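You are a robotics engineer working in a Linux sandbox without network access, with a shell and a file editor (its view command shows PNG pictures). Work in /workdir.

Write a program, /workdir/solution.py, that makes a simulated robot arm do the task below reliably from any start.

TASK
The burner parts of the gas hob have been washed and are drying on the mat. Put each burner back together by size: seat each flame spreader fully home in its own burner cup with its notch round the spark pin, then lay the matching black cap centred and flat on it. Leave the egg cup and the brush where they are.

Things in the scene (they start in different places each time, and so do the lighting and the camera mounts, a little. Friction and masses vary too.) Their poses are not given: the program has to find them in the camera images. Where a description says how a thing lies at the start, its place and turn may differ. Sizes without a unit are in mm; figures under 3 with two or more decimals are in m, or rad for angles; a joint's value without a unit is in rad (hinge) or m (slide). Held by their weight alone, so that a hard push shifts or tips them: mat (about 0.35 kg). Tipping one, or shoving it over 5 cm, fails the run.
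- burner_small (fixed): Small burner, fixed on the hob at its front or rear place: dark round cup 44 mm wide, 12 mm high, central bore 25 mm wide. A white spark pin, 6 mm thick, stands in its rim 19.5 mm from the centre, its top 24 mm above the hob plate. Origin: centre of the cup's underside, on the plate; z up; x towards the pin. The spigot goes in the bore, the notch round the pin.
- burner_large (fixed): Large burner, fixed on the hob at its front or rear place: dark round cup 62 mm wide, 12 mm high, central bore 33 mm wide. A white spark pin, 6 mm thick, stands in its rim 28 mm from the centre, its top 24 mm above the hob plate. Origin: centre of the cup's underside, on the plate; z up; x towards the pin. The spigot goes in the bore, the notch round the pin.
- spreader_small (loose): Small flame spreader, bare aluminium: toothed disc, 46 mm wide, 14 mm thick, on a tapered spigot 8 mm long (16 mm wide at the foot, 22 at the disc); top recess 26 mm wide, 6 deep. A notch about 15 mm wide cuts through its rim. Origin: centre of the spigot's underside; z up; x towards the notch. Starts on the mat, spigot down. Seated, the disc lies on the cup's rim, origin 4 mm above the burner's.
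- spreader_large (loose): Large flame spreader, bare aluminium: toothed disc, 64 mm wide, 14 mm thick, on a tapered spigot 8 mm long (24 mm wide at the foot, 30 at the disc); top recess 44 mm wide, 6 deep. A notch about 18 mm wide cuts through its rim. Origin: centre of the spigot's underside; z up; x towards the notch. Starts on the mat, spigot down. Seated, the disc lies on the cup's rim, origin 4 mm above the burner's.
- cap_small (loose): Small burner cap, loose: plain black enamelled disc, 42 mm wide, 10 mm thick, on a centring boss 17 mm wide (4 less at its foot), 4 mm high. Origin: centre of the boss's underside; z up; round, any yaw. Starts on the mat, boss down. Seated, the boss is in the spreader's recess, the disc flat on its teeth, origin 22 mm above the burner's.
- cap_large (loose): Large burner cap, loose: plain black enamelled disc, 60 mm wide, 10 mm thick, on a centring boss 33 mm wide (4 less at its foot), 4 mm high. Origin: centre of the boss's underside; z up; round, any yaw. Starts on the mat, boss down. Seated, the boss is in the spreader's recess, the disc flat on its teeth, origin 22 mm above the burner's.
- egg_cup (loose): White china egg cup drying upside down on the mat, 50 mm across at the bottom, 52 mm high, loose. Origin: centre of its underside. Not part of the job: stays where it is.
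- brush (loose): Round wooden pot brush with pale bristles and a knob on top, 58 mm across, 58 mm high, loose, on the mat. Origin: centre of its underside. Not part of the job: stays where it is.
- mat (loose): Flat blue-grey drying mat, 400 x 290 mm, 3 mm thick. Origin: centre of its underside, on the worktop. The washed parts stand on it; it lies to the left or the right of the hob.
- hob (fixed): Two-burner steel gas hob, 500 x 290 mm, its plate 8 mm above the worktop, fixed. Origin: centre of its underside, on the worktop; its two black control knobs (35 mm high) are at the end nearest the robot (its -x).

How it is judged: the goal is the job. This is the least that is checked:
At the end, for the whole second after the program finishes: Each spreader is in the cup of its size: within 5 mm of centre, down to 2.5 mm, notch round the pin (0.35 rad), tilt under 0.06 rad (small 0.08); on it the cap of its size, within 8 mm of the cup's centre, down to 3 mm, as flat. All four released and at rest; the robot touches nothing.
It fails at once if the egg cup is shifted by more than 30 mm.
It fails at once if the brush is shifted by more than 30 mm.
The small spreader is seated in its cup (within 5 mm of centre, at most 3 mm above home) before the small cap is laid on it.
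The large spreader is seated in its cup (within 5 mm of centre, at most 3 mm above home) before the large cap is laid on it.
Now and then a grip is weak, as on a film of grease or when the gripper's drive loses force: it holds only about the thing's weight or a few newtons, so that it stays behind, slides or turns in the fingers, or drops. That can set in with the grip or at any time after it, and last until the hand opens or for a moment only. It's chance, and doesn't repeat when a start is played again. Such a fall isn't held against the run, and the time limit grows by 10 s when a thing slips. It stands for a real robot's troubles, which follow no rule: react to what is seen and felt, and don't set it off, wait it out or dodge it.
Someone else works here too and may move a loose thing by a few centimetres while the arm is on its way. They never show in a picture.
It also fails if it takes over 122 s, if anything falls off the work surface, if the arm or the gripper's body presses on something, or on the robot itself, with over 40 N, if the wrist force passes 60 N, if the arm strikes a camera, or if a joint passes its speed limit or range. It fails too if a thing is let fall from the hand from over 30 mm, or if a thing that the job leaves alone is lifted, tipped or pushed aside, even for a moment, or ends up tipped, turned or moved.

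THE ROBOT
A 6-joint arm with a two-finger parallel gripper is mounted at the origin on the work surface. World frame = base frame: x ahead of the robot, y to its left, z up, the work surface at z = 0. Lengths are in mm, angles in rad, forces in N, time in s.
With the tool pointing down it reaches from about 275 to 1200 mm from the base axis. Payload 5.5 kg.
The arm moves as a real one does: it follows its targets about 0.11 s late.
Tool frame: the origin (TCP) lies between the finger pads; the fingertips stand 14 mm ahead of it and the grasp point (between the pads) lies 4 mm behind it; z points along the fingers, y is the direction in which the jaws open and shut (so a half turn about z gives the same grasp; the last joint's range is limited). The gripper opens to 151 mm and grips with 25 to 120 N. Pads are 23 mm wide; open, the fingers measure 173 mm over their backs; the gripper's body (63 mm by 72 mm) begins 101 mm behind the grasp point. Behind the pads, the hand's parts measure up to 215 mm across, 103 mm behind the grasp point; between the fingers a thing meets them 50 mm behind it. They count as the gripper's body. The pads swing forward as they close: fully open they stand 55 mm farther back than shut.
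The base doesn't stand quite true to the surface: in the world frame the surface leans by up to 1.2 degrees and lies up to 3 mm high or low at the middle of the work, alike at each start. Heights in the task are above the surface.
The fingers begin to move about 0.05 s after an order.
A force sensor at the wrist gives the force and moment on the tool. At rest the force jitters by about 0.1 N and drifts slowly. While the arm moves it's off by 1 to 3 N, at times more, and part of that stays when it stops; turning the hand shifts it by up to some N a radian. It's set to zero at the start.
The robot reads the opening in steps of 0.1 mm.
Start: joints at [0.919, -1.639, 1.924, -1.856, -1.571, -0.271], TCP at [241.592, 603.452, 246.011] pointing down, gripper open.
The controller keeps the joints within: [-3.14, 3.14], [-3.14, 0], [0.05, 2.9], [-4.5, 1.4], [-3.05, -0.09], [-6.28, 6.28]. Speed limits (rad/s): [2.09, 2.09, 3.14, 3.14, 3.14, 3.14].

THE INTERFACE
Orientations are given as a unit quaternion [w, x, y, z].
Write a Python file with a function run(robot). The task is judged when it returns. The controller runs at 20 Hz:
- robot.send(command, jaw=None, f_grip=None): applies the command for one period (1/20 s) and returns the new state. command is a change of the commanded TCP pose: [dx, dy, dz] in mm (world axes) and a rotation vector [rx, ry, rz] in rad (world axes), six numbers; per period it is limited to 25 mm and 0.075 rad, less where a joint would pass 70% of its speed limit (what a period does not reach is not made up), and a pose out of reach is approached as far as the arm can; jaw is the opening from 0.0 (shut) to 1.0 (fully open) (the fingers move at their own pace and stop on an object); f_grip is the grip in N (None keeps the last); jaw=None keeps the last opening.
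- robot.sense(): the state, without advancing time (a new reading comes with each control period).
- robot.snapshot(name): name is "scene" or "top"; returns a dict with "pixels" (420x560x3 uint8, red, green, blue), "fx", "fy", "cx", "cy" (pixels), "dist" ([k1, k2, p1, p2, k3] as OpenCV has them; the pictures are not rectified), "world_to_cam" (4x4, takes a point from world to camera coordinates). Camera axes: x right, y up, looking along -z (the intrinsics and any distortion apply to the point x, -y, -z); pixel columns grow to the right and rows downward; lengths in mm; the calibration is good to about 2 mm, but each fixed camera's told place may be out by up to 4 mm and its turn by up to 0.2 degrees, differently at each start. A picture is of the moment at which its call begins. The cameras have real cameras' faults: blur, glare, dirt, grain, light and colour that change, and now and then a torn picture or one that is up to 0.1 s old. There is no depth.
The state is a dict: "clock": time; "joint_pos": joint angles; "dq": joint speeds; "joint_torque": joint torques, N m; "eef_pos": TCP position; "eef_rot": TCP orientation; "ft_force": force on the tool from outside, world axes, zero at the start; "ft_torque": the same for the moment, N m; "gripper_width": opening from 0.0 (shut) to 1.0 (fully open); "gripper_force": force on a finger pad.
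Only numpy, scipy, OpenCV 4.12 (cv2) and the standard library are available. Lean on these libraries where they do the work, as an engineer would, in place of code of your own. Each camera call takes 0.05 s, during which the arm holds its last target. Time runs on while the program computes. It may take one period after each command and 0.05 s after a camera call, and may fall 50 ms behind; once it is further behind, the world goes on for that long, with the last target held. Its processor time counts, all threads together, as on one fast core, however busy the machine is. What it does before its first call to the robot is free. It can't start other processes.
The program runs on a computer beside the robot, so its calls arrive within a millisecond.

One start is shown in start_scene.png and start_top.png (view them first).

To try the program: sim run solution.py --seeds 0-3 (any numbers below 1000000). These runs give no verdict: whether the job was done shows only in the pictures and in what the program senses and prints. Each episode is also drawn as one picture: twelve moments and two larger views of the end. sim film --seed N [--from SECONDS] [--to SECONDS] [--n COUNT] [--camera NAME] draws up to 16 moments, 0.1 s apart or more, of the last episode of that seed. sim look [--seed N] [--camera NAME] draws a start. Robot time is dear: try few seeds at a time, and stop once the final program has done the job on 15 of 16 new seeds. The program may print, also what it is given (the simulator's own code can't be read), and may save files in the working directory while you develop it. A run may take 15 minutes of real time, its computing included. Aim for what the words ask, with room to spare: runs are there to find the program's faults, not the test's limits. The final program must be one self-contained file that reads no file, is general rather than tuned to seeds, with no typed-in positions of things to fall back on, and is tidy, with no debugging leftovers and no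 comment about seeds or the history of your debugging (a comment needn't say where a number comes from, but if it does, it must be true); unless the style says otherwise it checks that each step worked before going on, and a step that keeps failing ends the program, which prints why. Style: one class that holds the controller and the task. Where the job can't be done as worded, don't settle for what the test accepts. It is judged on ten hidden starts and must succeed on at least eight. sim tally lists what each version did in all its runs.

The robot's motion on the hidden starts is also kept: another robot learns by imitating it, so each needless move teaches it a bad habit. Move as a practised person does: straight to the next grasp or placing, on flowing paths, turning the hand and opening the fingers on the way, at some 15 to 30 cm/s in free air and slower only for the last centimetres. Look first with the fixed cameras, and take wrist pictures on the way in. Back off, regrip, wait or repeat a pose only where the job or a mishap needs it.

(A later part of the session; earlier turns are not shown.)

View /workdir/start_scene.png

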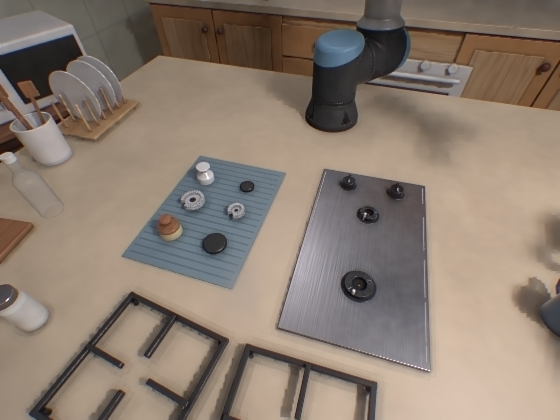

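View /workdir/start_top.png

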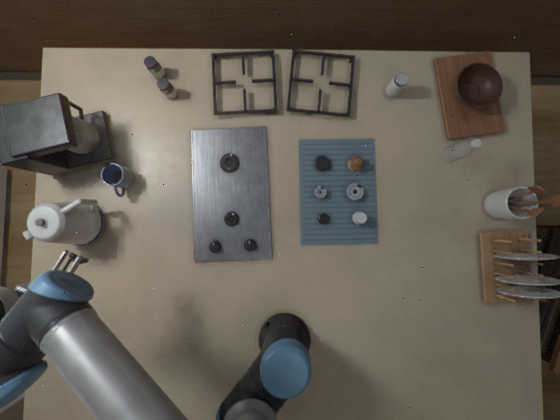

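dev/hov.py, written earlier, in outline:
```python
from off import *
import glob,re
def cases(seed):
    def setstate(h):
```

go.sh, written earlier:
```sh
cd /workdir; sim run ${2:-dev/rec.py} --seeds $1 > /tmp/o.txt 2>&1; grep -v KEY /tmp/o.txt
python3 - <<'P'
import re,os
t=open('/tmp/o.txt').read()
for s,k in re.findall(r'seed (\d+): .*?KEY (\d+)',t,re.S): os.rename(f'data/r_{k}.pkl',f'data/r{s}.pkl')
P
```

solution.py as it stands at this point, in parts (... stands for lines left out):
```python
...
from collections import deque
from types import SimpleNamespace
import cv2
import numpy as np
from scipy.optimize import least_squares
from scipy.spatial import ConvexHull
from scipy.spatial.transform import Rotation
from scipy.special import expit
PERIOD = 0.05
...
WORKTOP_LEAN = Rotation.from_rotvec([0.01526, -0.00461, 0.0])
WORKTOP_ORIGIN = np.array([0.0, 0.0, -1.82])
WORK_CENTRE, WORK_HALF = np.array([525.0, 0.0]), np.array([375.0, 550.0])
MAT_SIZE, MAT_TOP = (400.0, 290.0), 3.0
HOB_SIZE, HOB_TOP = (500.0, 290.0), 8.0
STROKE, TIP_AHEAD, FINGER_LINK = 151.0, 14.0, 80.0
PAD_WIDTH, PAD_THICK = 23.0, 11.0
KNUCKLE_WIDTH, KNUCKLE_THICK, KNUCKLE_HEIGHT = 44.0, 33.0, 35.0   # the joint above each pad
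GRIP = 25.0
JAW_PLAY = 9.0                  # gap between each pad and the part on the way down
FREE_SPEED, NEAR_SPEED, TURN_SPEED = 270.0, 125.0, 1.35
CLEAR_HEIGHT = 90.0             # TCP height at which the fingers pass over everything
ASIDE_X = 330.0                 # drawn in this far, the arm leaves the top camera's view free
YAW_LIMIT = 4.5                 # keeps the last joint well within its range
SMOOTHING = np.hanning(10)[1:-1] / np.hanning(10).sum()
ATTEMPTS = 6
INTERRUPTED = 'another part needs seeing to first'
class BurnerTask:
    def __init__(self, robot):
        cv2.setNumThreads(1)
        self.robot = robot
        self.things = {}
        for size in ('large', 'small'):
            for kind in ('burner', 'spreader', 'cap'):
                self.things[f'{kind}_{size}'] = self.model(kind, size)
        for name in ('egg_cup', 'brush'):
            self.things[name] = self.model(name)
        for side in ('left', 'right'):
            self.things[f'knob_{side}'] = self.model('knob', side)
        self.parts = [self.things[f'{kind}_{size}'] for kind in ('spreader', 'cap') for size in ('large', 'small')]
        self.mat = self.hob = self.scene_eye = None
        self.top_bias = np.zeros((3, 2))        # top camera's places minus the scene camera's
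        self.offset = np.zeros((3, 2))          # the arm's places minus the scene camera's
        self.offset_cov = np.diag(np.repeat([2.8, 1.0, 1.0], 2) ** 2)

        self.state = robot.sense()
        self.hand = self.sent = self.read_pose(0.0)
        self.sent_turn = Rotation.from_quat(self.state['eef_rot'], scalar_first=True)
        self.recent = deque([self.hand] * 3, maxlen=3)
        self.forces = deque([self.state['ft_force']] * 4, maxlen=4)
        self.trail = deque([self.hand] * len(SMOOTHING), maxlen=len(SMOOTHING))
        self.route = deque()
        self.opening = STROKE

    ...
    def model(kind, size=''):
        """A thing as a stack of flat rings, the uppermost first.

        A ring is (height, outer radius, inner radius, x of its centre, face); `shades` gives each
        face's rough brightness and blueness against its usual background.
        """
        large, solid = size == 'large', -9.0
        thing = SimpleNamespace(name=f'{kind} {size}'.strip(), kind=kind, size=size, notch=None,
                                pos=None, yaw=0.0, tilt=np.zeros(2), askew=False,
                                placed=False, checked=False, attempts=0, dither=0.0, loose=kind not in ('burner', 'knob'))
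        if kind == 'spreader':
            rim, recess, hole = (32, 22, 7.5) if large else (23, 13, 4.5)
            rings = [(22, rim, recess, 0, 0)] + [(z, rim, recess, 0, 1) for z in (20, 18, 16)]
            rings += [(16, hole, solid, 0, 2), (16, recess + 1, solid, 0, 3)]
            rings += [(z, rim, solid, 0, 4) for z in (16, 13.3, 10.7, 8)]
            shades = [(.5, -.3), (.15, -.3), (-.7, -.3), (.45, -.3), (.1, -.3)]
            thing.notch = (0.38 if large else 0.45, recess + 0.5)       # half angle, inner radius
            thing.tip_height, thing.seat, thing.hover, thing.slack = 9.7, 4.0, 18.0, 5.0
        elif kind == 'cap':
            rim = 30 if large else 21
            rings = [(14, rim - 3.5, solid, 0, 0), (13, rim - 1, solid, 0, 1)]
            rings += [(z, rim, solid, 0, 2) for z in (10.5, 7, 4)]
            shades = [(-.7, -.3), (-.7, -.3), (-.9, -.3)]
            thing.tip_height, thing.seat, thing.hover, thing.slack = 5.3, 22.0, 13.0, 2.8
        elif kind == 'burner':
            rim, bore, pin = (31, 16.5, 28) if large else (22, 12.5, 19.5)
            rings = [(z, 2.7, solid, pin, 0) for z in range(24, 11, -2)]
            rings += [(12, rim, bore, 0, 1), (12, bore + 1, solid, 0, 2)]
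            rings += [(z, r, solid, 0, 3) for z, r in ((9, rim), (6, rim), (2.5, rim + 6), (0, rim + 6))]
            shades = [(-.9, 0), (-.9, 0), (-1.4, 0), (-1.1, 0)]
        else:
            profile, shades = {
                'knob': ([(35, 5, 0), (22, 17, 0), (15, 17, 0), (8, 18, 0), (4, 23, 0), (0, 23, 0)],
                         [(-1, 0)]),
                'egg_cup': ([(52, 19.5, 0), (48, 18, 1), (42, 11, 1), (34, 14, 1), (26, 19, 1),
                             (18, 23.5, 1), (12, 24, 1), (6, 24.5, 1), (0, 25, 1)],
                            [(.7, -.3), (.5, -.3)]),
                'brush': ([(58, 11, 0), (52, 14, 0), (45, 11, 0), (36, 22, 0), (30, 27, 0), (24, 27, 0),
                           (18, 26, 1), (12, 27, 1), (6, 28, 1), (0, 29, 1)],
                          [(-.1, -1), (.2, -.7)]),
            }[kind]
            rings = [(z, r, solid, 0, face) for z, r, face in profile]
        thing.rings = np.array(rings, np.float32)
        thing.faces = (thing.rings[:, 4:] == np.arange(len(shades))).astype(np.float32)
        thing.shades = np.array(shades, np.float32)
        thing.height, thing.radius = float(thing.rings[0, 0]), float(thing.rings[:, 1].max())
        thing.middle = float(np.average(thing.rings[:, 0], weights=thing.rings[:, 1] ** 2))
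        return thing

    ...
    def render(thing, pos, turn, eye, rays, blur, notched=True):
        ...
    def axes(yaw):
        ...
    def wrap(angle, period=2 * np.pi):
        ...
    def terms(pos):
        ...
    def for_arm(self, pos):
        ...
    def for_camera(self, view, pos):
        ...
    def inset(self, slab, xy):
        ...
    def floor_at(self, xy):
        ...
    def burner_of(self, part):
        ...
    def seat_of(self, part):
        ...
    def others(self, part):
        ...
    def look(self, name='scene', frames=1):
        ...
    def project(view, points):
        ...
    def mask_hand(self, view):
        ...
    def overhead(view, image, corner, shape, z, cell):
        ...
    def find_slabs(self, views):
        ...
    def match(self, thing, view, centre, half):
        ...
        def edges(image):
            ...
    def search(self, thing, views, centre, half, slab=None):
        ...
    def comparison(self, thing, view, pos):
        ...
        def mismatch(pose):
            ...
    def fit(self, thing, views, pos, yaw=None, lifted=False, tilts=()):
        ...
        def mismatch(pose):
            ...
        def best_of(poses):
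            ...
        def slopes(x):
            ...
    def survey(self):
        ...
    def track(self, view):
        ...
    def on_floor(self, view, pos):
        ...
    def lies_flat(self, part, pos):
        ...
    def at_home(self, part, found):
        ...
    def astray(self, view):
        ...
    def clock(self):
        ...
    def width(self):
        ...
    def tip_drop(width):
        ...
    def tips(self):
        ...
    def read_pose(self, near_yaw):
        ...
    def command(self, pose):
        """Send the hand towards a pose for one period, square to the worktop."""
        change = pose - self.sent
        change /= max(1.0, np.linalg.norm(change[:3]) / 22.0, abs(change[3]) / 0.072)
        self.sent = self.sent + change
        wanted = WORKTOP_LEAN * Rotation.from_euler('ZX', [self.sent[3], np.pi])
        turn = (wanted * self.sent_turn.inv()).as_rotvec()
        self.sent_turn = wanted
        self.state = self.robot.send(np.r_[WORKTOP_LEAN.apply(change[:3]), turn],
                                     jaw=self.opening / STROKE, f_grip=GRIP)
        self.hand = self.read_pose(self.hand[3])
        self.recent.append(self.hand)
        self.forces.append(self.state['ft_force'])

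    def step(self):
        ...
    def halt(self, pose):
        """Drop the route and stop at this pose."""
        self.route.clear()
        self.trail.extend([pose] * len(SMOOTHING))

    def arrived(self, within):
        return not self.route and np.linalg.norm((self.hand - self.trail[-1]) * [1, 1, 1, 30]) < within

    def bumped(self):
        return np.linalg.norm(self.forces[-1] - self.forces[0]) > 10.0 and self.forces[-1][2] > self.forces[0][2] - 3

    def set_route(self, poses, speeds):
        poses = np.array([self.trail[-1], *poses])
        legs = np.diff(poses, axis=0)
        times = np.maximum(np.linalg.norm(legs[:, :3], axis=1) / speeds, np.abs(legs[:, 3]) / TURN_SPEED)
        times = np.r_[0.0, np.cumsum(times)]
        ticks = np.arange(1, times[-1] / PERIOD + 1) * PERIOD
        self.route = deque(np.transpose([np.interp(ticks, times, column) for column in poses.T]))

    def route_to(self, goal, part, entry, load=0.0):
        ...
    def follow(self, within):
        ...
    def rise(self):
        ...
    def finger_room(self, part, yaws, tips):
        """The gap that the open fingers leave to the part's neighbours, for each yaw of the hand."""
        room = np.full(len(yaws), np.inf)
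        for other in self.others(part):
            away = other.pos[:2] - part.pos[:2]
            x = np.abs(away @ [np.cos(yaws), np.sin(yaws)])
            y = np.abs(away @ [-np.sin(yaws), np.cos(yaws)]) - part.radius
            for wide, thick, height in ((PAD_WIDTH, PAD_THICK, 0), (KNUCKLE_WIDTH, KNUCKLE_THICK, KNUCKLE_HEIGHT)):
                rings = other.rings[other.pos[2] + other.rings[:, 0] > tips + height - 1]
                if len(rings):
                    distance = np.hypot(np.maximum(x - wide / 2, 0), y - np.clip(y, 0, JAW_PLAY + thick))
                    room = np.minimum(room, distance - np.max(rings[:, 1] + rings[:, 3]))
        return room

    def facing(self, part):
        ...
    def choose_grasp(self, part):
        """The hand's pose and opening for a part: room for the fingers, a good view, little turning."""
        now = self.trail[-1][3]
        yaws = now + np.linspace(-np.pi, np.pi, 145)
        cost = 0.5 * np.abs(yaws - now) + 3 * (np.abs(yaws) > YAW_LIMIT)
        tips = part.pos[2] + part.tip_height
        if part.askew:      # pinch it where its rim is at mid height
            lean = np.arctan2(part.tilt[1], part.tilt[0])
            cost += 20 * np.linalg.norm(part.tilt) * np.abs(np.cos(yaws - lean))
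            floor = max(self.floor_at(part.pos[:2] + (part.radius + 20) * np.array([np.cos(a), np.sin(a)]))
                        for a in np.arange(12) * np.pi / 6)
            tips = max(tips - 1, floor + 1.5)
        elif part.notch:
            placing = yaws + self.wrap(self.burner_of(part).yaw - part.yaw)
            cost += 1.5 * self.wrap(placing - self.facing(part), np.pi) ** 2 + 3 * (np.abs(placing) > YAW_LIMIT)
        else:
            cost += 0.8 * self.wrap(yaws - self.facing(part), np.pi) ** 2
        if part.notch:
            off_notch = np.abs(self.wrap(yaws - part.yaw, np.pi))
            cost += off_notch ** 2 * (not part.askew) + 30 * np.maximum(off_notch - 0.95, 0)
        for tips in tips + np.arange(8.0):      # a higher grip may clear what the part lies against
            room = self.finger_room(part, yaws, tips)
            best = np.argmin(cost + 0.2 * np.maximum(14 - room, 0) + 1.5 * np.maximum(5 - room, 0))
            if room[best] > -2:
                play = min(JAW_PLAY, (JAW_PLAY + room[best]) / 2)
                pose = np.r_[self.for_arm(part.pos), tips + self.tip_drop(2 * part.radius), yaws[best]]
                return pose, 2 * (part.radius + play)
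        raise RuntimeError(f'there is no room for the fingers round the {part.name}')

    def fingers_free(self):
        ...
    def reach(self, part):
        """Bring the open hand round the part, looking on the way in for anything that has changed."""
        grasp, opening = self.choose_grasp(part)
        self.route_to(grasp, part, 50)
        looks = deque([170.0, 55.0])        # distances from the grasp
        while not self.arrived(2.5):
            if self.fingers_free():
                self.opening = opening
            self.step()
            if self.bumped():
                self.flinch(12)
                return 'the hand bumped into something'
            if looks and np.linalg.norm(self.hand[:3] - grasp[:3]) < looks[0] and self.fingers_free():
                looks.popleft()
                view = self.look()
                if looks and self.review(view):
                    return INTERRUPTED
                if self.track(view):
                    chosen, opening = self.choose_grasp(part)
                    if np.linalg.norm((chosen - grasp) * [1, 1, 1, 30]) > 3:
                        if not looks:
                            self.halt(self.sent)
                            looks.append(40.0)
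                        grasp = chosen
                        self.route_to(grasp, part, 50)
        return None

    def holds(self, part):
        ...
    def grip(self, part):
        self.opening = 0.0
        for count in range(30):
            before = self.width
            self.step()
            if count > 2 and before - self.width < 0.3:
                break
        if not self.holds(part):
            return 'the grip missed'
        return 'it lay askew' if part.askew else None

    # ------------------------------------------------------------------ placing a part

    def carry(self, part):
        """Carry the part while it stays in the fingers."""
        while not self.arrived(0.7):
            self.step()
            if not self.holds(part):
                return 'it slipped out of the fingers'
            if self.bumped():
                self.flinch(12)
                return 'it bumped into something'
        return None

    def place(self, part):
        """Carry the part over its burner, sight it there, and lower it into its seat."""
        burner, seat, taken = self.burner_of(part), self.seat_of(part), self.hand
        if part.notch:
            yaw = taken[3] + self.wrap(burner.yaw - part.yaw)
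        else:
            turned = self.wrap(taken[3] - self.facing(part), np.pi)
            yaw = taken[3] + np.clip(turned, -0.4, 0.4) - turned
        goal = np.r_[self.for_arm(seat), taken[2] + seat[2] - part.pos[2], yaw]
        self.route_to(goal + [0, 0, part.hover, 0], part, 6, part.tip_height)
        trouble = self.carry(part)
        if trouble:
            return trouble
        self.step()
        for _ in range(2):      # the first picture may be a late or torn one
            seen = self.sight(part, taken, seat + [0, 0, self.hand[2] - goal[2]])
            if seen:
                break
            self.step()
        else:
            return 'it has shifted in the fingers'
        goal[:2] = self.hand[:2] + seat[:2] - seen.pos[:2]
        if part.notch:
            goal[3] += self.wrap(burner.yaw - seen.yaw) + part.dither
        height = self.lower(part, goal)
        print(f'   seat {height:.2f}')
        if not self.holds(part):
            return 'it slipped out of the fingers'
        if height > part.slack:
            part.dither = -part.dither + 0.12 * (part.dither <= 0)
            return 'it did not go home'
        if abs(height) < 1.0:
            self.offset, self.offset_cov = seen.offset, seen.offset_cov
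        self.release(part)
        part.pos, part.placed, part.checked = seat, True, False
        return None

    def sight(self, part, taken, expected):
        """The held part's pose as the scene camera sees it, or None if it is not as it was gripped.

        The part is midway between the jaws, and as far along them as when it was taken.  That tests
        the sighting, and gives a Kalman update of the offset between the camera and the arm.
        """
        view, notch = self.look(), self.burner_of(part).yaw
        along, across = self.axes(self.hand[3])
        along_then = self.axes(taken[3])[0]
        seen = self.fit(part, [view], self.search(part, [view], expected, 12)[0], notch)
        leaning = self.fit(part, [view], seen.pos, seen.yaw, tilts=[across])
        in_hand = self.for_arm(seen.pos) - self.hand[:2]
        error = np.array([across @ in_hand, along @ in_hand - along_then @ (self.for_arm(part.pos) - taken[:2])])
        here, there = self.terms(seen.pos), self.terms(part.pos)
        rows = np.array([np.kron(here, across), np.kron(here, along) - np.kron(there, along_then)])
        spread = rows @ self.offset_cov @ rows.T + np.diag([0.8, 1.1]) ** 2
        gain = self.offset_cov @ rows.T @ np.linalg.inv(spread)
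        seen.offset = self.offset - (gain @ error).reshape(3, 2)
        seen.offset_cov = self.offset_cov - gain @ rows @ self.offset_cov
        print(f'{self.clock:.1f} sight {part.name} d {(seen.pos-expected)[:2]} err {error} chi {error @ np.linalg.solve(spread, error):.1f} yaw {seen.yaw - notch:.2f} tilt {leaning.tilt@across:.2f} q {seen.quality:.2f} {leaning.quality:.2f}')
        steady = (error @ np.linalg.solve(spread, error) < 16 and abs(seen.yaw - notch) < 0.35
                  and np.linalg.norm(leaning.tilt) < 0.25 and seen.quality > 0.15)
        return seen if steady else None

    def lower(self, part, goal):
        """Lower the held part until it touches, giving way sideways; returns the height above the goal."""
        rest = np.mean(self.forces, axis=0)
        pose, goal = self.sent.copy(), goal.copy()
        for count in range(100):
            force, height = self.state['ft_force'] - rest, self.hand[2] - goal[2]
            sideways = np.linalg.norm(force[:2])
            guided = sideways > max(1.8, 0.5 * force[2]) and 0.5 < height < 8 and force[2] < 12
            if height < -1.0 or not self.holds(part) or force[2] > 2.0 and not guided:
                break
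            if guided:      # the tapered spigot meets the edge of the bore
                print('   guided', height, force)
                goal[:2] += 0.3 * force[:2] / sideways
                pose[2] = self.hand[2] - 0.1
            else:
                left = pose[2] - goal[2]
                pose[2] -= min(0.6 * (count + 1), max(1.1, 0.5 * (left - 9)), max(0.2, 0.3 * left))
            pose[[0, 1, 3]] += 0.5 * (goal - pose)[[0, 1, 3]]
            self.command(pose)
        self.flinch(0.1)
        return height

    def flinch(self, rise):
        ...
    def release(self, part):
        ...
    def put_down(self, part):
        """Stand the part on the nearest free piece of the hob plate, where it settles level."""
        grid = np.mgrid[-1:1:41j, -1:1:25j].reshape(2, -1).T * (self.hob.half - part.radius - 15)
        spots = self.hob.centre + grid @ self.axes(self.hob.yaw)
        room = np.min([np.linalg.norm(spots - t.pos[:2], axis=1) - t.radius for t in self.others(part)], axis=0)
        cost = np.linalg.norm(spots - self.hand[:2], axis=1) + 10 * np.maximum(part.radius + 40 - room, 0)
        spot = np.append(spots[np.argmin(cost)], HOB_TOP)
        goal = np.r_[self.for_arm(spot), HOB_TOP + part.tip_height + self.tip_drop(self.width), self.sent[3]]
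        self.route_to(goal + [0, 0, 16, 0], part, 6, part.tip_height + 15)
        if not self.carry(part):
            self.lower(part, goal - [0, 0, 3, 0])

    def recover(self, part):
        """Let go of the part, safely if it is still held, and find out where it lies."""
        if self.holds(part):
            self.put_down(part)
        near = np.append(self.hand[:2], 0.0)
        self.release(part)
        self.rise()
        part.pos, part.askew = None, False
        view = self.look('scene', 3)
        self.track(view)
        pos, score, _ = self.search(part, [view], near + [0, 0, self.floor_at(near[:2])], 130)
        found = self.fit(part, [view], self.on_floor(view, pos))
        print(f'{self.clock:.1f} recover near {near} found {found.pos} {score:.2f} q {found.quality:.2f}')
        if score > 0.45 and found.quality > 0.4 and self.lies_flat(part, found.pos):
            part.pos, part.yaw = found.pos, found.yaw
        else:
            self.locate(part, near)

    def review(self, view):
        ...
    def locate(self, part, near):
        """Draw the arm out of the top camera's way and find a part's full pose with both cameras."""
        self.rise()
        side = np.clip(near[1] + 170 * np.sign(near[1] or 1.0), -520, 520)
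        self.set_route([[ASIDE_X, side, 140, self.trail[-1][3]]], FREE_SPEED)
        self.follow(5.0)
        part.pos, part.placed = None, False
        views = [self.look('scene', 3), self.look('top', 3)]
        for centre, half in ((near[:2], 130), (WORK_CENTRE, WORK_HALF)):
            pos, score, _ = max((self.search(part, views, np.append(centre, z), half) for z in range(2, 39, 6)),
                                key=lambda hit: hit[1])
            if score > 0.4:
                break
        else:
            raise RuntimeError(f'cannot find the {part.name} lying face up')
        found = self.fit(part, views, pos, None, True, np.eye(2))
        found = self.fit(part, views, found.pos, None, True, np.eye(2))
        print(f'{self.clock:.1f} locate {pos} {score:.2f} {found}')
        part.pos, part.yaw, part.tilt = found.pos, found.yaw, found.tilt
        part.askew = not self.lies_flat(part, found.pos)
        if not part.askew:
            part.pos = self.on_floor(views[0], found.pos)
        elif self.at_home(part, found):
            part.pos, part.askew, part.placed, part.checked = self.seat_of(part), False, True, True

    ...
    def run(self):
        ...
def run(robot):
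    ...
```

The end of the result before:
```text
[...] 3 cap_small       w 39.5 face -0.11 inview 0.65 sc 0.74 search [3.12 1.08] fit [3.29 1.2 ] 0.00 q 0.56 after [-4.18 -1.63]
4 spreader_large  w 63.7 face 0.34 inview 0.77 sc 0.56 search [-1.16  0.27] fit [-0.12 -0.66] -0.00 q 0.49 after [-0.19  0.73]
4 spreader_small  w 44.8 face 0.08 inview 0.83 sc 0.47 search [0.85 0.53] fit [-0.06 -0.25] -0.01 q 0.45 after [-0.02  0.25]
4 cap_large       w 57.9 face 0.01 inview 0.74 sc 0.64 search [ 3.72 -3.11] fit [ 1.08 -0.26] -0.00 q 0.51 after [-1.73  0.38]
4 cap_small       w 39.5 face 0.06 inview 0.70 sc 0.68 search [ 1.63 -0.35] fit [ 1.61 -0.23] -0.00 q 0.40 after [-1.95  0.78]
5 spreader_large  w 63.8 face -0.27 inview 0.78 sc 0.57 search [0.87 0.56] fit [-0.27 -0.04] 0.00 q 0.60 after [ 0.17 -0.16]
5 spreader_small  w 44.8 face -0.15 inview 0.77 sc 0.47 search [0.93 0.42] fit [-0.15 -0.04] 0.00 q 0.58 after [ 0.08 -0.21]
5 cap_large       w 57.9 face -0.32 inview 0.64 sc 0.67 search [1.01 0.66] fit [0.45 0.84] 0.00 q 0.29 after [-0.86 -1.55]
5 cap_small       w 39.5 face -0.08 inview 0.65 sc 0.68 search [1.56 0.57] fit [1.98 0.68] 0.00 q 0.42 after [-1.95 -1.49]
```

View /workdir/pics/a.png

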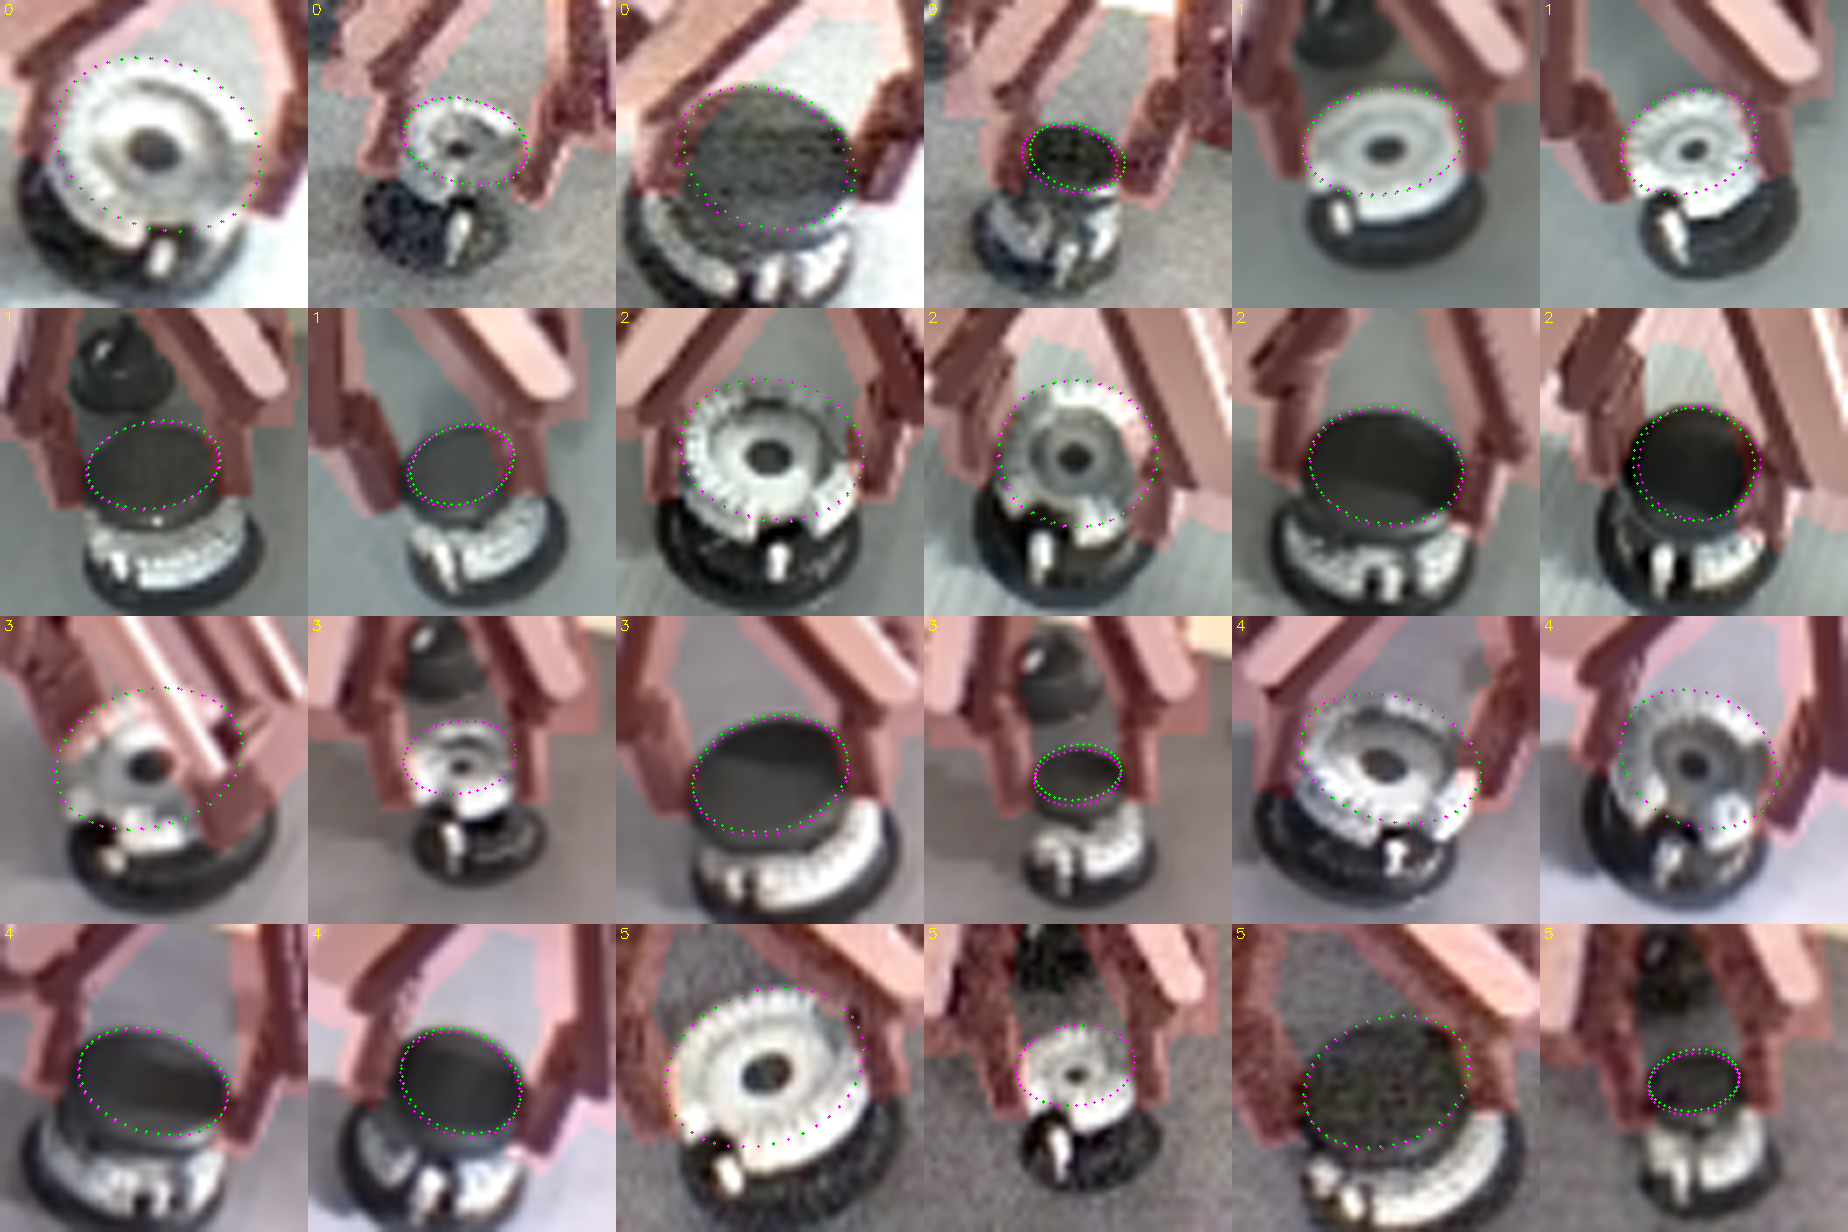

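```bash
cd /workdir; cat > dev/capshape.py <<'E'
from hov import *
from multiprocessing import Pool
Ts=[]
for s in range(12):
    T=S.BurnerTask(Fake(load(s))); T.survey(); Ts.append((T,[T.look('scene',3),T.look('top',3)]))
C=[c for s in range(6) for c in cases(s) if 'cap' in c.name]
E=[]
for s in range(6):
    log,end=pickle.load(open(f'data/r{s}.pkl','rb')); T=[c.T for c in C if c.seed==s][0]; T.robot.d['scene']=end; T.recent.extend([np.array([200,600,250,0.])]*3); E.append((T,T.look('scene',3)))
def setshape(th,p):
    R=th.radius-p['dr']; c=p['c']
    th.rings=np.array([(14,R-c,-9,0,0),(14-.3*p['h'],R-.3*c,-9,0,1),(14-p['h'],R,-9,0,2),(7,R,-9,0,2),(p['zb'],R-p['cb'],-9,0,2)],np.float32)
def ev(ch):
    p=dict(dr=0,c=3.5,h=3.5,zb=4,cb=0); p.update(ch); q=[];d=[]
    for T,vs in Ts:
        for n in ('cap_large','cap_small'):
            th=T.things[n]; setshape(th,p); f=[T.fit(th,[v],th.pos) for v in vs]; q.append([x.quality for x in f]); d.append((f[0].pos-f[1].pos)[:2])
    e=[];qe=[];hv=[]
    for T,v in E:
        for n in ('cap_large','cap_small'):
            th=T.things[n]; setshape(th,p); f=T.fit(th,[v],T.seat_of(th)); e.append((f.pos-T.seat_of(th))[:2]); qe.append(f.quality)
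    for c,a in zip(C,e):
        f=c.T.fit(c.part,[c.view],c.truth); hv.append((f.pos-c.truth)[:2]+c.after[:2]-a)
    return '%-36s mat q %s d %s sd %s | seated q %.3f %s | hover-seated %s sd %s'%(ch,np.mean(q,0).round(3),np.mean(d,0),np.std(d,0),np.mean(qe),np.mean(e,0),np.mean(hv,0),np.std(hv,0))
np.set_printoptions(precision=3)
for r in Pool(4).map(ev,[{},dict(dr=.5),dict(dr=1),dict(dr=1.5),dict(zb=5),dict(zb=6),dict(dr=1,zb=5),dict(dr=.7,c=2,h=2),dict(dr=.7,c=2.5,h=4),dict(dr=.7,c=4,h=2),dict(dr=.7,cb=1.5),dict(dr=1,c=2,h=2,zb=5)]): print(r)
E
OMP_NUM_THREADS=1 python3 dev/capshape.py
```

```text
{}                                   mat q [0.734 0.595] d [-1.178 -0.435] sd [0.886 0.881] | seated q 0.405 [-1.498 -0.9  ] | hover-seated [0.898 0.833] sd [1.062 0.653]
{'dr': 0.5}                          mat q [0.761 0.6  ] d [-0.709 -0.192] sd [0.695 0.731] | seated q 0.432 [-0.979 -0.915] | hover-seated [0.616 1.027] sd [1.055 0.668]
{'dr': 1}                            mat q [0.765 0.604] d [-0.342 -0.115] sd [0.538 0.573] | seated q 0.458 [-0.552 -0.47 ] | hover-seated [0.415 0.696] sd [1.066 0.937]
{'dr': 1.5}                          mat q [0.732 0.605] d [-0.151  0.019] sd [0.495 0.53 ] | seated q 0.466 [-0.268 -0.401] | hover-seated [0.299 0.766] sd [0.968 0.899]
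{'zb': 5}                            mat q [0.761 0.596] d [-0.791 -0.354] sd [0.785 0.802] | seated q 0.429 [-1.01  -0.774] | hover-seated [0.73  0.828] sd [1.002 0.642]
{'zb': 6}                            mat q [0.781 0.596] d [-0.31  -0.278] sd [0.748 0.717] | seated q 0.451 [-0.508 -0.593] | hover-seated [0.484 0.69 ] sd [0.775 0.634]
{'dr': 1, 'zb': 5}                   mat q [0.776 0.605] d [ 0.044 -0.007] sd [0.483 0.542] | seated q 0.476 [-0.135 -0.261] | hover-seated [0.291 0.543] sd [0.989 0.882]
{'dr': 0.7, 'c': 2, 'h': 2}          mat q [0.745 0.6  ] d [-0.437 -0.184] sd [0.768 0.747] | seated q 0.435 [-0.836 -0.619] | hover-seated [0.797 0.498] sd [0.949 1.152]
{'dr': 0.7, 'c': 2.5, 'h': 4}        mat q [0.768 0.602] d [-0.521 -0.27 ] sd [0.634 0.666] | seated q 0.442 [-0.77  -0.602] | hover-seated [0.599 0.485] sd [0.833 1.094]
{'dr': 0.7, 'c': 4, 'h': 2}          mat q [0.758 0.6  ] d [-0.372 -0.083] sd [0.747 0.76 ] | seated q 0.440 [-0.632 -0.521] | hover-seated [0.435 0.892] sd [1.08  0.773]
{'dr': 0.7, 'cb': 1.5}               mat q [0.786 0.604] d [ 0.266 -0.033] sd [0.546 0.614] | seated q 0.485 [ 0.054 -0.145] | hover-seated [0.363 0.485] sd [1.052 0.933]
{'dr': 1, 'c': 2, 'h': 2, 'zb': 5}   mat q [0.78  0.605] d [0.253 0.007] sd [0.622 0.677] | seated q 0.473 [-0.089 -0.343] | hover-seated [0.479 0.41 ] sd [0.84  0.936]
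```

```bash
cd /workdir; python3 - <<'E'
s=open('solution.py').read()
def rep(a,b):
    global s
    assert s.count(a)==1,(s.count(a),a)
    s=s.replace(a,b)
def between(a,b,new):
    global s
    i=s.index(a); j=s.index(b,i); s=s[:i]+new+s[j:]
rep("""            rim = 30 if large else 21
            rings = [(14, rim - 3.5, solid, 0, 0), (13, rim - 1, solid, 0, 1)]
            rings += [(z, rim, solid, 0, 2) for z in (10.5, 7, 4)]
""","""            rim = 29 if large else 20       # as seen and as gripped: 2 mm less across than its nominal size
            rings = [(z, rim - inset, solid, 0, face)
                     for z, inset, face in ((14, 3, 0), (13.1, 0.9, 1), (11, 0, 2), (7, 0, 2), (4, 1, 2))]
""")
rep("""        self.forces = deque([self.state['ft_force']] * 4, maxlen=4)
""","""        self.forces = deque([self.state['ft_force']] * 4, maxlen=4)
        self.free_force = self.state['ft_force']    # follows the force sensor's drift
""")
rep("""        self.forces.append(self.state['ft_force'])
""","""        self.forces.append(self.state['ft_force'])
        self.free_force = self.free_force + 0.1 * (self.forces[-1] - self.free_force)
""")
between("        return np.linalg.norm(self.forces[-1] - self.forces[0]) > 10.0","\n    def set_route","""        before, *_, now = np.linalg.norm(np.array(self.forces) - self.free_force, axis=1)
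        return now > before + 6.0
""")
rep("""        room = np.full(len(yaws), np.inf)
""","""        room = np.full(len(yaws), np.inf)
        if tips < HOB_TOP + 1:
            reach = part.radius + JAW_PLAY + PAD_THICK
            corners = np.array([(x, y) for x in (-PAD_WIDTH / 2, PAD_WIDTH / 2) for y in (-reach, reach)])
            room = -self.inset(self.hob, part.pos[:2] + corners @ np.moveaxis(self.axes(yaws), 2, 0)).max(axis=1)
""")
between("        looks = deque([170.0, 55.0])","    # ------------------------------------------------------------------ placing",'''        far = np.linalg.norm(self.hand[:3] - grasp[:3]) > 210
        looks = deque([170.0] * int(far) + [55.0])      # distances from the grasp
        while not self.arrived(2.5):
            if self.fingers_free():
                self.opening = opening
            self.step()
            if self.bumped():
                self.flinch(12)
                return 'the hand bumped into something'
            if looks and np.linalg.norm(self.hand[:3] - grasp[:3]) < looks[0] and self.fingers_free():
                looks.popleft()
                view = self.look()
                if self.track(view):
                    chosen, opening = self.choose_grasp(part)
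                    if np.linalg.norm((chosen - grasp) * [1, 1, 1, 30]) > 3:
                        if not looks:
                            self.halt(self.sent)
                            looks.append(45.0)
                        grasp = chosen
                        self.route_to(grasp, part, 50)
                if self.review(view):
                    return INTERRUPTED
        return None

    def shut(self):
        """Close the fingers until they stop."""
        self.opening = 0.0
        for count in range(40):
            before = self.width
            self.step()
            if count > 1 and before - self.width < 0.3:
                break

    def grip(self, part):
        self.shut()
        self.gripped = self.width
        if not -(6 if part.askew else 2.5) < self.width - 2 * part.radius < (6 if part.askew else 1.5):
            self.release(part)
            return 'the grip missed'
        return 'it lay askew' if part.askew else None

    def slipping(self):
        return self.width < self.gripped - 0.8

''')
between("    def carry(self, part):","    def place(",'''    def carry(self):
        """Follow the route for as long as the part stays put in the fingers."""
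        while not self.arrived(0.7):
            self.step()
            if self.slipping():
                return 'it slipped'
            if self.bumped():
                self.flinch(12)
                return 'it bumped into something'
        return None

''')
rep("trouble = self.carry(part)","trouble = self.carry()")
rep("""        height = self.lower(part, goal)
""","""        height = self.lower(goal)
""")
rep("""        if not self.holds(part):
            return 'it slipped out of the fingers'
        if height > part.slack:
""","""        if height > part.slack and self.slipping():
            return 'it slipped'
        if height > part.slack:
""")
between("        view, notch = self.look()","    def lower(",'''        view, notch = self.look(), self.burner_of(part).yaw
        axes, along_then = self.axes(self.hand[3]), self.axes(taken[3])[0]
        found, _, in_view = self.search(part, [view], expected, 12)
        seen = self.fit(part, [view], found if part.notch else expected, notch)
        leaning = self.fit(part, [view], seen.pos, seen.yaw, tilts=axes[1:])

        error = axes @ (self.for_arm(seen.pos) - self.hand[:2])
        error[0] -= along_then @ (self.for_arm(part.pos) - taken[:2])
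        rows = np.array([np.kron(self.terms(seen.pos), axis) for axis in axes])
        rows[0] -= np.kron(self.terms(part.pos), along_then)
        noise = (part.sighting_error / max(in_view, 0.1)) ** 2
        weights = np.linalg.inv(rows @ self.offset_cov @ rows.T + np.diag([0.8, 0.4]) ** 2 + noise * np.eye(2))
        print(f'{self.clock:.1f} sight {part.name} d {(seen.pos-expected)[:2]} err {error} chi {error @ weights @ error:.1f} yaw {seen.yaw - notch:.2f} tilt {leaning.tilt@axes[1]:.2f} q {seen.quality:.2f} {leaning.quality:.2f} view {in_view:.2f}')
        if (error @ weights @ error > 18 or abs(seen.yaw - notch) > 0.35 or seen.quality < 0.12
                or np.linalg.norm(leaning.tilt) > 0.25):
            return None
        gain = self.offset_cov @ rows.T @ weights
        seen.offset = self.offset - (gain @ error).reshape(3, 2)
        seen.offset_cov = self.offset_cov - gain @ rows @ self.offset_cov
        seen.pos[:2] -= noise * (weights @ error) @ axes
        return seen

''')
rep("def lower(self, part, goal):","def lower(self, goal):")
rep("if height < -1.0 or not self.holds(part) or force[2]","if height < -1.0 or self.slipping() or force[2]")
rep("""4.0, 18.0, 5.0
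""","""4.0, 18.0, 5.0
            thing.sighting_error = 0.45
""")
rep("""22.0, 13.0, 2.8
""","""22.0, 13.0, 2.8
            thing.sighting_error = 0.9
""")
rep("""        if not self.carry(part):
            self.lower(part, goal - [0, 0, 3, 0])
""","""        self.gripped = self.width
        if self.carry():
            return False
        return self.lower(goal - [0, 0, 3, 0]) < 15
""")
rep("""Stand the part on the nearest free piece of the hob plate, where it settles level.\"\"\"""","""Stand the part on the nearest free piece of the hob plate, where it settles level; True if done.\"\"\"""")
rep("""        if self.holds(part):
            self.put_down(part)
        near = np.append(self.hand[:2], 0.0)
        self.release(part)
""","""        self.route.clear()
        for _ in range(ATTEMPTS):
            near = np.append(self.hand[:2], 0.0)
            if self.opening == 0:
                self.shut()
            if self.opening > 0 or self.width < 3:
                break
            if self.put_down(part):
                near[:2] = self.hand[:2]
                break
        else:
            raise RuntimeError(f'cannot put the {part.name} down')
        self.release(part)
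""")
rep("""        part.askew = not self.lies_flat(part, found.pos)
        if not part.askew:
            part.pos = self.on_floor(views[0], found.pos)
        elif self.at_home(part, found):
            part.pos, part.askew, part.placed, part.checked = self.seat_of(part), False, True, True
""","""        level = np.linalg.norm(found.tilt) < 0.12 and found.pos[2] < self.floor_at(found.pos[:2]) + 2.5
        if self.at_home(part, found):
            part.pos, part.placed, part.checked = self.seat_of(part), True, True
        elif level or self.lies_flat(part, found.pos):
            part.pos = self.on_floor(views[0], found.pos)
        else:
            part.askew = True
""")
rep("        part.pos, part.placed = None, False\n","        part.pos, part.placed, part.askew = None, False, False\n")
rep("        self.opening = STROKE\n","        self.opening = self.gripped = STROKE\n")
rep("""                pose = np.r_[self.for_arm(part.pos), tips""","""                print(f'   room {room[best]:.1f}', end='')
                pose = np.r_[self.for_arm(part.pos), tips""")
open('solution.py','w').write(s)
E
bash dev/go.sh 6-11 2>&1 | grep -v drawn
```

```text
seed 6: ran (30.63 s, 0.33 s of it while the program computed)
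  peaks (forces smoothed over 0.04 s; joint_speed as a share of its limit): {'wrist_N': 7.64, 'joint_speed': 0.51}
  printed:
       room 20.36.1 sight spreader large d [-0.28 -1.23] err [0.9  1.12] chi 0.1 yaw -0.02 tilt 0.00 q 0.60 0.60 view 0.80
       seat 0.41
       room 57.7   score 0.69   home? spreader large [ 0.07 -0.05  0.  ] 0.02 tilt [0. 0.] q 0.57
    12.5 sight spreader small d [1.48 0.43] err [-1.67  0.83] chi 1.7 yaw 0.04 tilt -0.01 q 0.53 0.53 view 0.76
       seat 0.09
       room 38.9   score 0.63   home? spreader small [0.19 0.27 0.  ] 0.01 tilt [0. 0.] q 0.59
    19.8 sight cap large d [0.08 0.45] err [-0.64  0.02] chi 0.1 yaw 0.00 tilt 0.00 q 0.59 0.58 view 0.77
       seat 0.47
       room 43.5   score 0.76   home? cap large [ 0.34 -0.06  0.  ] 0.00 tilt [0. 0.] q 0.62
    27.4 sight cap small d [1.08 0.54] err [-1.41  0.5 ] chi 0.6 yaw 0.00 tilt 0.07 q 0.70 0.71 view 0.68
       seat 0.02
       score 0.76   home? cap small [-0.85 -1.33  0.  ] 0.00 tilt [0. 0.] q 0.67
    Both burners are back together.
seed 7: ran (33.44 s, 0.59 s of it while the program computed)
  peaks (forces smoothed over 0.04 s; joint_speed as a share of its limit): {'wrist_N': 17.16, 'joint_speed': 0.57}
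  printed:
       room 39.06.5 sight spreader large d [-1.7   0.47] err [ 1.08 -1.12] chi 0.3 yaw 0.01 tilt -0.02 q 0.57 0.58 view 0.82
       seat 0.23
       room 67.9   score 0.67   home? spreader large [-0.03  0.08  0.  ] 0.04 tilt [0. 0.] q 0.56
    13.8 sight spreader small d [-1.54 -0.89] err [-2.03 -0.47] chi 0.6 yaw -0.02 tilt 0.04 q 0.58 0.59 view 0.75
       seat 0.04
       room 16.7   score 0.60   home? spreader small [-0.24  0.35  0.  ] 0.10 tilt [0. 0.] q 0.64
    20.3 sight cap large d [0.27 0.47] err [0.87 0.15] chi 0.2 yaw 0.00 tilt 0.01 q 0.63 0.62 view 0.63
       seat 0.35
       room 18.7   score 0.73   home? cap large [0.18 0.68 0.  ] 0.00 tilt [0. 0.] q 0.56
    25.6 s: cap small: it slipped
    27.9 recover near [ 448.44 -129.05    0.  ] found [ 446.21 -127.51    8.  ] 0.79 q 0.78
       room 61.630.2 sight cap small d [0.71 1.11] err [1.24 0.59] chi 0.8 yaw 0.00 tilt 0.03 q 0.50 0.50 view 0.69
       seat 0.14
       score 0.77   home? cap small [-0.34 -0.58  0.  ] 0.00 tilt [0. 0.] q 0.70
    Both burners are back together.
seed 8: ran (30.25 s, 0.45 s of it while the program computed)
  peaks (forces smoothed over 0.04 s; joint_speed as a share of its limit): {'wrist_N': 8.11, 'joint_speed': 0.52}
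  printed:
       room 55.26.8 sight spreader large d [ 2.67 -2.04] err [ 3.26 -0.95] chi 0.6 yaw 0.00 tilt 0.02 q 0.46 0.46 view 0.86
       seat 0.30
       room 24.8   score 0.69   home? spreader large [0.03 0.01 0.  ] 0.01 tilt [0. 0.] q 0.50
    14.1 sight spreader small d [2.79 0.45] err [-2.68 -0.77] chi 2.7 yaw -0.01 tilt -0.01 q 0.56 0.56 view 0.82
       seat 0.30
       room 33.7   score 0.68   home? spreader small [-0.4  0.5  0. ] 0.03 tilt [0. 0.] q 0.59
    20.6 sight cap large d [ 0.78 -0.68] err [-1.41  0.48] chi 0.6 yaw 0.00 tilt -0.01 q 0.61 0.58 view 0.75
       seat 0.32
       room 55.7   score 0.68   home? cap large [-0.17 -0.46  0.  ] 0.00 tilt [0. 0.] q 0.50
    27.1 sight cap small d [0.79 0.41] err [-1.16 -0.63] chi 0.5 yaw 0.00 tilt 0.03 q 0.82 0.81 view 0.71
       seat 0.17
       score 0.71   home? cap small [0.03 0.03 0.  ] 0.00 tilt [0. 0.] q 0.61
    Both burners are back together.
seed 9: ran (29.03 s, 0.38 s of it while the program computed)
  peaks (forces smoothed over 0.04 s; joint_speed as a share of its limit): {'wrist_N': 6.74, 'joint_speed': 0.6}
  printed:
       room 54.17.5 sight spreader large d [0.12 2.23] err [1.07 2.06] chi 0.8 yaw -0.01 tilt 0.05 q 0.48 0.48 view 0.79
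       seat 0.22
       room 53.6   score 0.69   home? spreader large [0.3  0.37 0.  ] 0.04 tilt [0. 0.] q 0.49
    14.6 sight spreader small d [0.96 0.66] err [-0.91 -0.47] chi 0.2 yaw -0.03 tilt 0.08 q 0.53 0.53 view 0.81
       seat 0.28
       room 32.0   score 0.68   home? spreader small [ 0.32 -0.13  0.  ] 0.04 tilt [0. 0.] q 0.55
    21.0 sight cap large d [-0.74 -0.44] err [0.39 0.32] chi 0.1 yaw 0.00 tilt -0.04 q 0.53 0.58 view 0.73
       seat 0.54
       room 67.3   score 0.63   home? cap large [-0.73  0.02  0.  ] 0.00 tilt [0. 0.] q 0.36
    25.9 sight cap small d [ 1.16 -0.02] err [-1.51  0.21] chi 0.8 yaw 0.00 tilt -0.06 q 0.74 0.75 view 0.68
       seat 0.36
       score 0.77   home? cap small [-0.41 -0.08  0.  ] 0.00 tilt [0. 0.] q 0.62
    Both burners are back together.
seed 10: ran (30.22 s, 0.42 s of it while the program computed)
  peaks (forces smoothed over 0.04 s; joint_speed as a share of its limit): {'wrist_N': 8.93, 'joint_speed': 0.35}
  printed:
       room 61.37.4 sight spreader large d [-1.04  2.02] err [ 1.15 -1.92] chi 0.7 yaw -0.02 tilt 0.01 q 0.67 0.68 view 0.86
       seat 0.43
       room 26.2   score 0.74   home? spreader large [-0.03  0.26  0.  ] 0.02 tilt [0. 0.] q 0.64
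    14.1 sight spreader small d [0.35 1.11] err [-0.6  -1.08] chi 0.9 yaw -0.02 tilt -0.00 q 0.50 0.50 view 0.76
       seat 0.26
       room 76.5   score 0.70   home? spreader small [0.   0.31 0.  ] 0.02 tilt [0. 0.] q 0.53
    21.3 sight cap large d [ 0.92 -0.23] err [-1.35  0.17] chi 0.4 yaw 0.00 tilt 0.00 q 0.56 0.53 view 0.75
       seat 0.53
       room 19.6   score 0.71   home? cap large [-0.38 -0.09  0.  ] 0.00 tilt [0. 0.] q 0.56
    27.1 sight cap small d [-0.44 -0.16] err [-0.03  0.09] chi 0.0 yaw 0.00 tilt -0.04 q 0.59 0.61 view 0.67
       seat 0.37
       score 0.70   home? cap small [-0.55  0.16  0.  ] 0.00 tilt [0. 0.] q 0.42
    Both burners are back together.
seed 11: ran (33.37 s, 0.53 s of it while the program computed)
  peaks (forces smoothed over 0.04 s; joint_speed as a share of its limit): {'wrist_N': 13.54, 'joint_speed': 0.5}
  printed:
       room 63.05.8 sight spreader large d [0.84 0.88] err [1.57 0.34] chi 0.8 yaw -0.01 tilt -0.01 q 0.64 0.64 view 0.83
       seat 0.06
       room 14.2   score 0.63   home? spreader large [0.06 0.17 0.  ] 0.04 tilt [0. 0.] q 0.56
    12.6 sight spreader small d [-5.75 -0.44] err [ 5.73 -1.04] chi 2.1 yaw -0.00 tilt -0.02 q 0.56 0.55 view 0.65
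       seat 0.25
       room 66.8   score 0.61   home? spreader small [-0.96  0.36  0.  ] 0.00 tilt [0. 0.] q 0.51
    18.7 sight cap large d [0.82 0.6 ] err [-1.44 -0.15] chi 0.8 yaw 0.00 tilt -0.00 q 0.74 0.74 view 0.73
       seat 0.37
       room 49.5   score 0.74   home? cap large [ 0.71 -0.12  0.  ] 0.00 tilt [0. 0.] q 0.58
    24.8 sight cap small d [2.29 3.22] err [-3.88 -1.58] chi 5.6 yaw 0.00 tilt -0.01 q 0.72 0.62 view 0.60
       seat 3.43
    25.4 s: cap small: it did not go home
    27.9 recover near [ 583.49 -181.95    0.  ] found [ 584.8  -183.25    8.  ] 0.84 q 0.86
       room 46.830.2 sight cap small d [-0.65  0.88] err [-0.17 -0.94] chi 0.4 yaw 0.00 tilt -0.13 q 0.65 0.67 view 0.66
       seat 0.18
       score 0.76   home? cap small [-0.51  0.49  0.  ] 0.00 tilt [0. 0.] q 0.65
    Both burners are back together.
6 run
```

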